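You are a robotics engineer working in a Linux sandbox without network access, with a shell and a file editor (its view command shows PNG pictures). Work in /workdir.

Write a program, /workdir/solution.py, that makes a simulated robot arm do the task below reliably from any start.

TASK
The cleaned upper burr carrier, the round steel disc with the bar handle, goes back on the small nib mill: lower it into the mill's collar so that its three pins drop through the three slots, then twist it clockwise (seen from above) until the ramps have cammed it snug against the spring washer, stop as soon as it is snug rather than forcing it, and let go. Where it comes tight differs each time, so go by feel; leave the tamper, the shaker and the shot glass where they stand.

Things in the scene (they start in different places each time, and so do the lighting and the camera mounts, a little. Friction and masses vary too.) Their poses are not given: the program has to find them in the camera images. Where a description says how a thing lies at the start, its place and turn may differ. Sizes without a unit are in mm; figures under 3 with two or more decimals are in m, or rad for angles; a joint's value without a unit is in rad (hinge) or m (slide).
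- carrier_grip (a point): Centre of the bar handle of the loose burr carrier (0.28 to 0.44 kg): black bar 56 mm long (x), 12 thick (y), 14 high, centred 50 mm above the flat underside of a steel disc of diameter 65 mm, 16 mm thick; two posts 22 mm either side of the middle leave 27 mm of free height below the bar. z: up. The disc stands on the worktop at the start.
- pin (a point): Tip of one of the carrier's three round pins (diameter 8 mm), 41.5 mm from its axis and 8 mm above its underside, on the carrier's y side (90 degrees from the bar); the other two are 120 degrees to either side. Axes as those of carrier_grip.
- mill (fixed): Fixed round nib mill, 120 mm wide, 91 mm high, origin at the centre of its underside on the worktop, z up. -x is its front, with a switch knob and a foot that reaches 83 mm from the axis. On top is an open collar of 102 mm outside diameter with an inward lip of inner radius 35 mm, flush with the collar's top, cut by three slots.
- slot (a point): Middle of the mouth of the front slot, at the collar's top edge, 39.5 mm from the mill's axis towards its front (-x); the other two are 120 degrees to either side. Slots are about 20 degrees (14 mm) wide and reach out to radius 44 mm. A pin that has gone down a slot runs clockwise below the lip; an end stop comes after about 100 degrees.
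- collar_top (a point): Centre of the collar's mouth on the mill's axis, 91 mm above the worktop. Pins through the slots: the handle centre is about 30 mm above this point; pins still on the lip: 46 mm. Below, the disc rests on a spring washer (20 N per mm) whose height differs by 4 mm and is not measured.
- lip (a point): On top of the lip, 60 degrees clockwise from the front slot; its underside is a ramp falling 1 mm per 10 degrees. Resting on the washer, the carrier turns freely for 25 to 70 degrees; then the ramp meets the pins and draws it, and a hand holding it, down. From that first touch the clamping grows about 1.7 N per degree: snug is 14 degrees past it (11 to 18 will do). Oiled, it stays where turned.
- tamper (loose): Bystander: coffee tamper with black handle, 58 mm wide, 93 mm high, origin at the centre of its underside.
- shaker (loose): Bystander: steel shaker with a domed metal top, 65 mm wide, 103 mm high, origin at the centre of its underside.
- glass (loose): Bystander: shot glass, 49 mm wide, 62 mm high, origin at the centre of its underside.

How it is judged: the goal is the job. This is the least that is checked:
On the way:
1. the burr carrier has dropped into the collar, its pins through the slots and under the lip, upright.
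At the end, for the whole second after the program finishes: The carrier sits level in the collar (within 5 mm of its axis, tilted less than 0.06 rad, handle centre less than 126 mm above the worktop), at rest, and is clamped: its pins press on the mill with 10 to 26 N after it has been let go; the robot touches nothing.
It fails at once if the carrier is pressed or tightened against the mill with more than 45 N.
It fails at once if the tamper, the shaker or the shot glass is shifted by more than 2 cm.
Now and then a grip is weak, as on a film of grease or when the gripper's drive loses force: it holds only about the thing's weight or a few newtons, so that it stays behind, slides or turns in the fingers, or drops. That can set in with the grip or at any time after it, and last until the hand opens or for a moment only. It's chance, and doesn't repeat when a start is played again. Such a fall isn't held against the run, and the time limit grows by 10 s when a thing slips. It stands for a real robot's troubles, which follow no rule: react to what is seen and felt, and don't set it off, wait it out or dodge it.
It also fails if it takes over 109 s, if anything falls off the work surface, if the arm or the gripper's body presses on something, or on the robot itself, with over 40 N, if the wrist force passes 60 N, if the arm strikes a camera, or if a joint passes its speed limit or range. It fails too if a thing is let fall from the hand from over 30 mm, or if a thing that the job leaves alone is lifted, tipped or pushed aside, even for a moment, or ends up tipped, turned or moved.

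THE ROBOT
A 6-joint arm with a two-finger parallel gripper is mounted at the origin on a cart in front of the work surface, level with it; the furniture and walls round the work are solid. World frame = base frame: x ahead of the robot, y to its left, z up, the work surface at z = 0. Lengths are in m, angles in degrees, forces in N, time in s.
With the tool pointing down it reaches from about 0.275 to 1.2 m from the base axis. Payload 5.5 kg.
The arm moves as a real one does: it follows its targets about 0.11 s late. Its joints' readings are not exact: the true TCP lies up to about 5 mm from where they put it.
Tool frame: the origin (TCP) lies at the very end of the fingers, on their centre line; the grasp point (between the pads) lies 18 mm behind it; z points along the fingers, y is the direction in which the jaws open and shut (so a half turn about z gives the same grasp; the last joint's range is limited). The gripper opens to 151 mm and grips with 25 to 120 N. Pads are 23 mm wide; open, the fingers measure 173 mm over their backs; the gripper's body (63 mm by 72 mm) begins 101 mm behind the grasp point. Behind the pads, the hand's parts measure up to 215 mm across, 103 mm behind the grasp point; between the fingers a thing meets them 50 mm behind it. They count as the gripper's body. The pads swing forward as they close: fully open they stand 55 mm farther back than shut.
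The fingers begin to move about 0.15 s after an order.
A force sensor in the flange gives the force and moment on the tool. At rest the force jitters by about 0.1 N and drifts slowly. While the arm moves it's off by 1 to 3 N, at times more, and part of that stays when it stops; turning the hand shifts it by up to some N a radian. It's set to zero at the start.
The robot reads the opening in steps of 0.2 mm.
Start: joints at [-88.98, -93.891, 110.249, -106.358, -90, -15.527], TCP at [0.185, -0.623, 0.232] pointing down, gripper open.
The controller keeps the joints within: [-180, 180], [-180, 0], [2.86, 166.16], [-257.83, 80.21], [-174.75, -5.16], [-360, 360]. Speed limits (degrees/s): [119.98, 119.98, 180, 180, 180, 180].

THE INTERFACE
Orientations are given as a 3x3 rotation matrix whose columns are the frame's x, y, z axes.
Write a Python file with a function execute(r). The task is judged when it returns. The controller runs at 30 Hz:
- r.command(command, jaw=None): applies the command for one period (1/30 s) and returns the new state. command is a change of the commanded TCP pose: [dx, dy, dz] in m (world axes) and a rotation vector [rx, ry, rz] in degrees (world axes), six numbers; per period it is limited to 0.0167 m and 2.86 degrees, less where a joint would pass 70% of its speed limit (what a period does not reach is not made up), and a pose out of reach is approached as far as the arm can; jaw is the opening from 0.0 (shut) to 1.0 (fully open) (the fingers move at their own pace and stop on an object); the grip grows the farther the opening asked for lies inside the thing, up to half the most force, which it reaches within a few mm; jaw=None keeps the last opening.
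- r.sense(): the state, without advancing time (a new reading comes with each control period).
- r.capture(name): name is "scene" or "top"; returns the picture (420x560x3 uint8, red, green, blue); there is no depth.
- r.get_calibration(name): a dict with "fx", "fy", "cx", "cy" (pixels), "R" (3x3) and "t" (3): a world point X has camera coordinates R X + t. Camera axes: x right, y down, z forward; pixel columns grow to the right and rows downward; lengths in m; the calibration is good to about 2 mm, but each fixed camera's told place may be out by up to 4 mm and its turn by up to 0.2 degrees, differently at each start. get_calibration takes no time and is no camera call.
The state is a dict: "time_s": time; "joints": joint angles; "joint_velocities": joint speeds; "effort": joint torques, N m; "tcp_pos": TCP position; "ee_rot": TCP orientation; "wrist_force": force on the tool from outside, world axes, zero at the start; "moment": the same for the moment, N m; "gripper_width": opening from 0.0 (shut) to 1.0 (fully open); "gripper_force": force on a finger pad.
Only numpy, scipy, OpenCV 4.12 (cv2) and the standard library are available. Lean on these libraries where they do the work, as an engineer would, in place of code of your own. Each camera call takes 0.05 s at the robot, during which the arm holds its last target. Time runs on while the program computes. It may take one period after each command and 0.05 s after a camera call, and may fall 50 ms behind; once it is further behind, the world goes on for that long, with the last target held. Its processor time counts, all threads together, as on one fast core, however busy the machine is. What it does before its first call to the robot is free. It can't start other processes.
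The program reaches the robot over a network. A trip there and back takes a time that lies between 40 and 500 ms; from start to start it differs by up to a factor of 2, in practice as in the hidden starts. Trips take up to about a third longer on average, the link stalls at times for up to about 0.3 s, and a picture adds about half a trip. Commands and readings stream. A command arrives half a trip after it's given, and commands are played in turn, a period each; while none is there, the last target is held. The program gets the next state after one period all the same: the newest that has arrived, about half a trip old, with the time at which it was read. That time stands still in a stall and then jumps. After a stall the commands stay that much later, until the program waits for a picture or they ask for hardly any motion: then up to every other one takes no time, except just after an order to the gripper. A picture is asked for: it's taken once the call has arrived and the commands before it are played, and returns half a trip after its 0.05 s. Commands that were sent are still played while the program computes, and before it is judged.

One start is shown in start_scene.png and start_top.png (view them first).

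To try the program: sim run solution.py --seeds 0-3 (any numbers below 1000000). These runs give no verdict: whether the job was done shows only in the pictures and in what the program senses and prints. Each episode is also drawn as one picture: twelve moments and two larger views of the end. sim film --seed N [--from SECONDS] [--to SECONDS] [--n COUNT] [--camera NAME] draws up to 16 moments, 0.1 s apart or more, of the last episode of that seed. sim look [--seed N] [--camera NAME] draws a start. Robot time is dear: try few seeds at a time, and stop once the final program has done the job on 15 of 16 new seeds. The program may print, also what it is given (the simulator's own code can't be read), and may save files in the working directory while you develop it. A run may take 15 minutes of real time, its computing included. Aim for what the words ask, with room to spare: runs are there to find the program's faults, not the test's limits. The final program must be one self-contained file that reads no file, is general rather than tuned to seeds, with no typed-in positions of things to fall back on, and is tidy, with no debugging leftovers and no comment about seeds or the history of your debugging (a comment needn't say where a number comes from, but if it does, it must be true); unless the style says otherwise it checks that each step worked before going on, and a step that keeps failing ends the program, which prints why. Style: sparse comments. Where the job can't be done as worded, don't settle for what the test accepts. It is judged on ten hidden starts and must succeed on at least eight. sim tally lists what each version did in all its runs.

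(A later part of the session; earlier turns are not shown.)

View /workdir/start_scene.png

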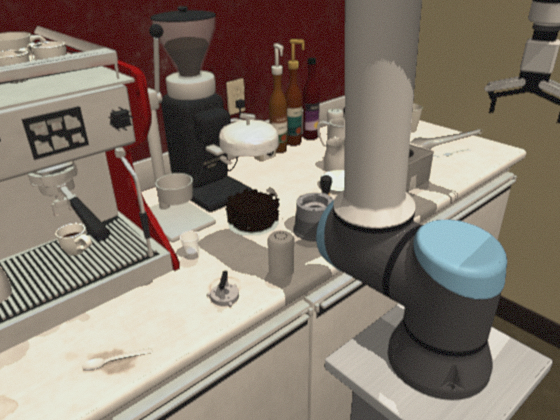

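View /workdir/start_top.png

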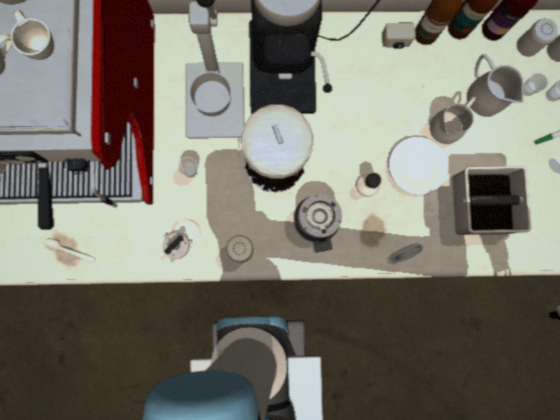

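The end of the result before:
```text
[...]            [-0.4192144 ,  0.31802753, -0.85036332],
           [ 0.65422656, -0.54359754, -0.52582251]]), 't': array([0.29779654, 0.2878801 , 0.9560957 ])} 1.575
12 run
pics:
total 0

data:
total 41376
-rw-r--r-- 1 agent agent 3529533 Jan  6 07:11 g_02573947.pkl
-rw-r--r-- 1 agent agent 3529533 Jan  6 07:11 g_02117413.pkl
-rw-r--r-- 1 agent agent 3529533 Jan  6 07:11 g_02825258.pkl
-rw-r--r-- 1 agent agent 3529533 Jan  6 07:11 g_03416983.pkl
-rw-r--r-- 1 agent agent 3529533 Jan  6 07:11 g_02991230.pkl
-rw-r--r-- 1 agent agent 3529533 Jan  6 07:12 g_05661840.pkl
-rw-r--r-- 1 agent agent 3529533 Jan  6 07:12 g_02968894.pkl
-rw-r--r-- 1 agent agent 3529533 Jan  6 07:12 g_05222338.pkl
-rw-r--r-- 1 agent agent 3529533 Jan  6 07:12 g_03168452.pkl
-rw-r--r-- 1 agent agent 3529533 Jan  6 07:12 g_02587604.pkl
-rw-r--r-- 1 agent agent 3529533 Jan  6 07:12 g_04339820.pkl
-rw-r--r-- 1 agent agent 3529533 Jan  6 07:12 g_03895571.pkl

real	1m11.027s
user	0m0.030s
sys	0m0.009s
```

```bash
cd /workdir; cat > v.py <<'E'
import pickle,glob,cv2,numpy as np
D=[pickle.load(open(f,'rb')) for f in sorted(glob.glob('data/g_*'))]
def grid(L,n): return cv2.vconcat([cv2.hconcat(L[i:i+n]) for i in range(0,len(L),n)])[...,::-1]
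cv2.imwrite('a.png',grid([cv2.resize(np.mean(d['top'],0).astype('u1')[100:300,110:440],None,fx=2,fy=2,interpolation=cv2.INTER_CUBIC) for d in D],3))
cv2.imwrite('b.png',grid([cv2.resize(np.mean(d['scene'],0).astype('u1')[140:340,110:440],None,fx=2,fy=2,interpolation=cv2.INTER_CUBIC) for d in D],3))
for d in D:
  print([(-d[k]['R'].T@d[k]['t']).round(3) for k in ('top_cal','scene_cal')], np.std(d['top'][0].astype(float)-d['top'][1])/1.41)
E
python3 v.py
```

View /workdir/a.png

View /workdir/b.png

```text
[array([ 0.338, -0.039,  1.409]), array([-0.309,  0.634,  0.73 ])] 1.7132277264486315
[array([ 0.351, -0.021,  1.385]), array([-0.305,  0.636,  0.719])] 1.7255417163752629
[array([ 0.325, -0.04 ,  1.405]), array([-0.307,  0.667,  0.721])] 1.7557707618253993
[array([ 0.353, -0.04 ,  1.404]), array([-0.3  ,  0.646,  0.734])] 1.7282217773557558
[array([ 0.329, -0.034,  1.409]), array([-0.299,  0.663,  0.721])] 1.7696512014186037
[array([ 0.355, -0.034,  1.38 ]), array([-0.293,  0.657,  0.744])] 1.742191625801566
[array([ 0.328, -0.026,  1.399]), array([-0.321,  0.655,  0.741])] 1.7194800579470173
[array([ 0.353, -0.033,  1.382]), array([-0.29 ,  0.654,  0.724])] 1.7419198872788058
[array([ 0.331, -0.035,  1.379]), array([-0.317,  0.659,  0.742])] 1.7778526555488336
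[array([ 0.341, -0.036,  1.412]), array([-0.318,  0.656,  0.719])] 1.6192724265883118
[array([ 0.355, -0.023,  1.378]), array([-0.318,  0.641,  0.717])] 1.8530322651822635
[array([ 0.337, -0.053,  1.409]), array([-0.288,  0.662,  0.745])] 1.7695789468816927
```

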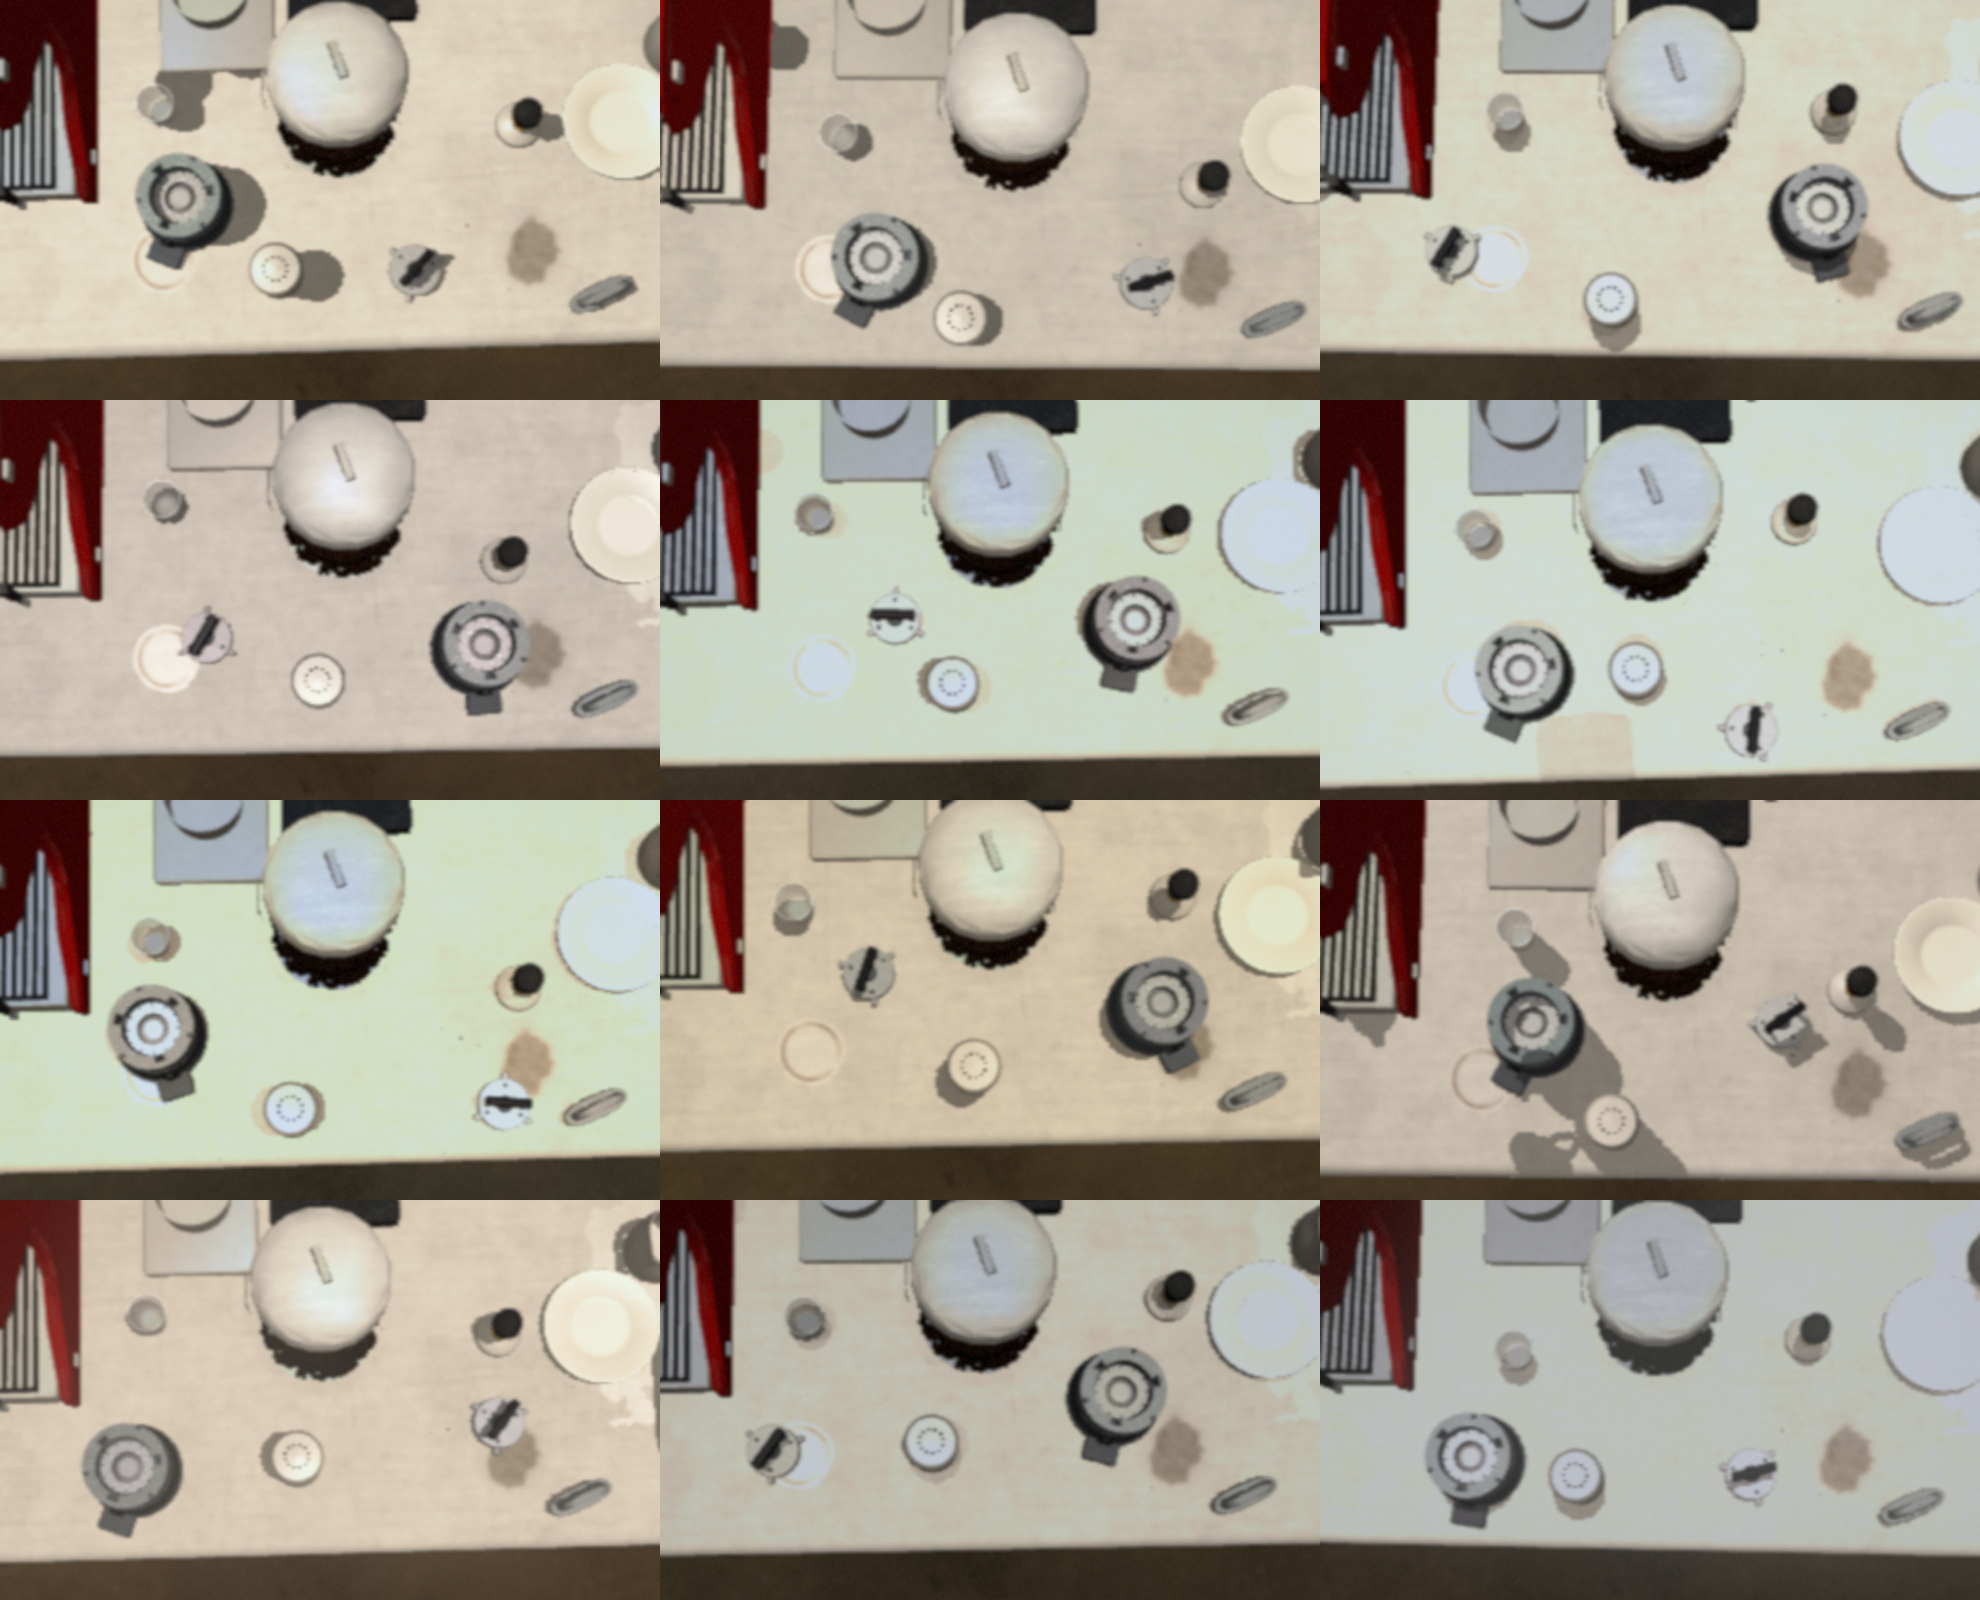

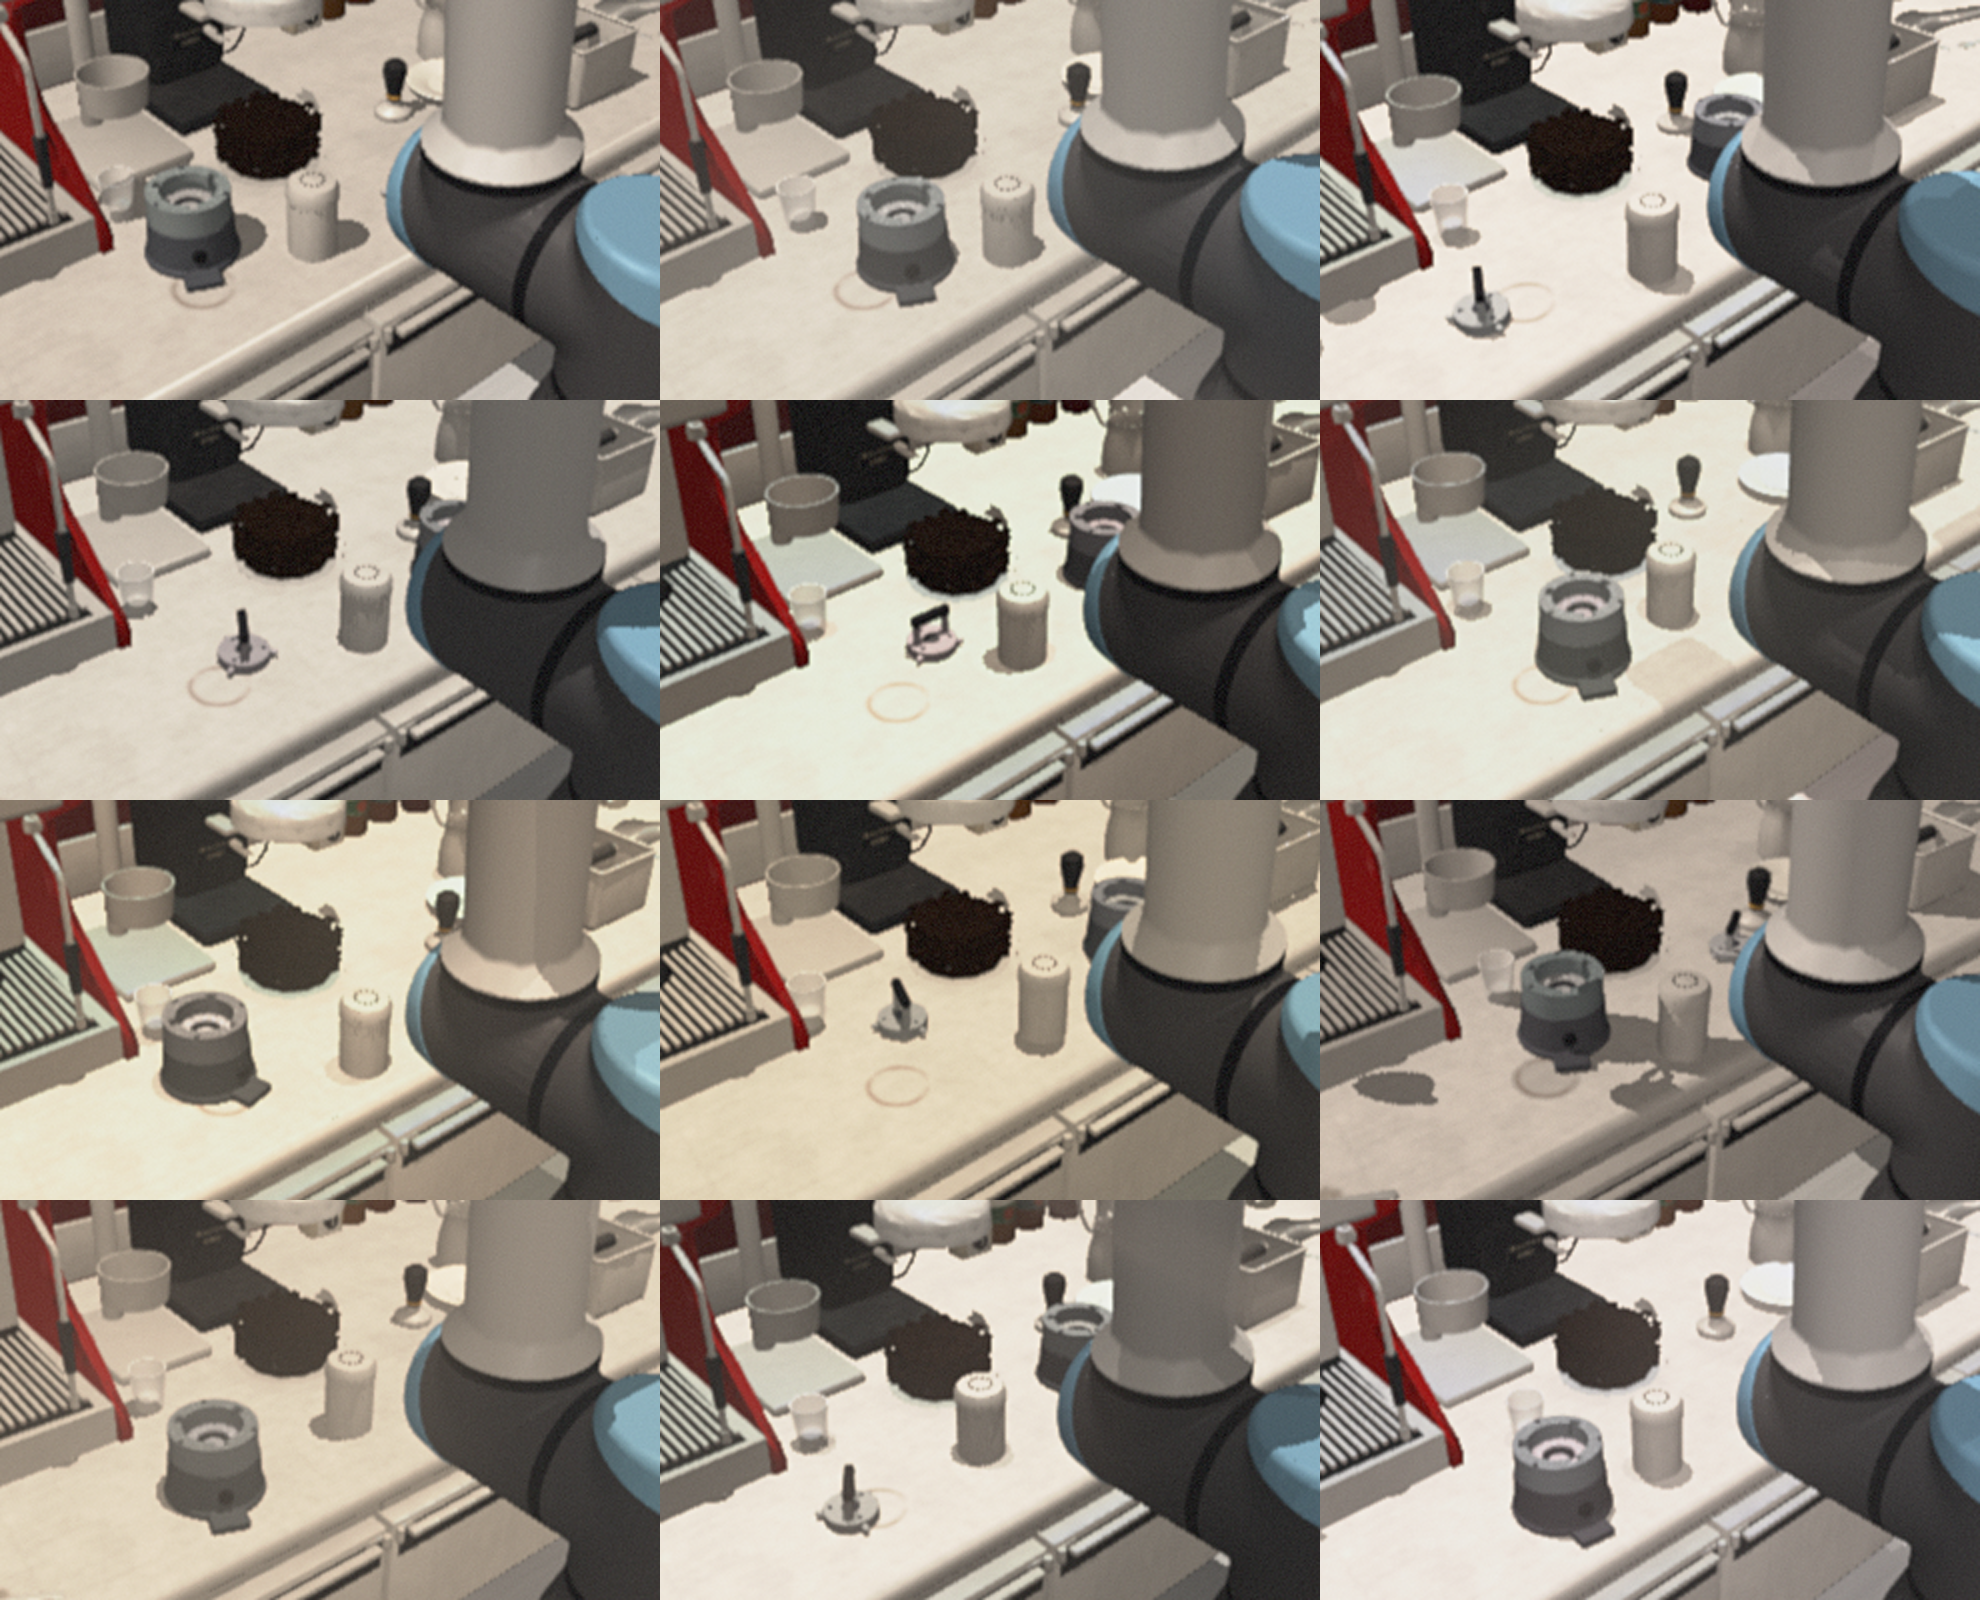

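```bash
cd /workdir; cat > vis.py <<'E'
import pickle,glob,cv2,numpy as np
D=[pickle.load(open(f,'rb')) for f in sorted(glob.glob('data/g_*'))]
def grid(L,n): return cv2.vconcat([cv2.hconcat(L[i:i+n]) for i in range(0,len(L),n)])
def proj(c,P):
    q=P@c['R'].T+c['t']; return np.stack([c['fx']*q[...,0]/q[...,2]+c['cx'],c['fy']*q[...,1]/q[...,2]+c['cy']],-1)
def rect(im,c,z,x0,x1,y0,y1,s):
    X,Y=np.meshgrid(np.arange(x1,x0,-s),np.arange(y1,y0,-s),indexing='ij')
    uv=proj(c,np.stack([X,Y,X*0+z],-1)).astype('f4')
    return cv2.remap(im,uv[...,0],uv[...,1],cv2.INTER_CUBIC)
E
python3 -c "
from vis import *
d=D[0];im=np.mean(d['top'],0).astype('u1')
a=rect(im,d['top_cal'],0,0.2,1.0,-0.8,0.7,0.001)[...,::-1].copy()
for x in np.arange(.3,1,.1): cv2.line(a,(0,int((1-x)*1000)),(1500,int((1-x)*1000)),(255,0,0));cv2.putText(a,'%.1f'%x,(0,int((1-x)*1000)),0,.6,(0,255,0),2)
for y in np.arange(-.7,.7,.1): cv2.line(a,(int((.7-y)*1000),0),(int((.7-y)*1000),800),(255,0,0));cv2.putText(a,'%.1f'%y,(int((.7-y)*1000),790),0,.6,(0,255,0),2)
b=cv2.resize(np.mean(d['scene'],0).astype('u1')[...,::-1],(a.shape[1],a.shape[1]*3//4),interpolation=cv2.INTER_CUBIC)
cv2.imwrite('a.png',cv2.vconcat([a,b]))"
```

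View /workdir/a.png

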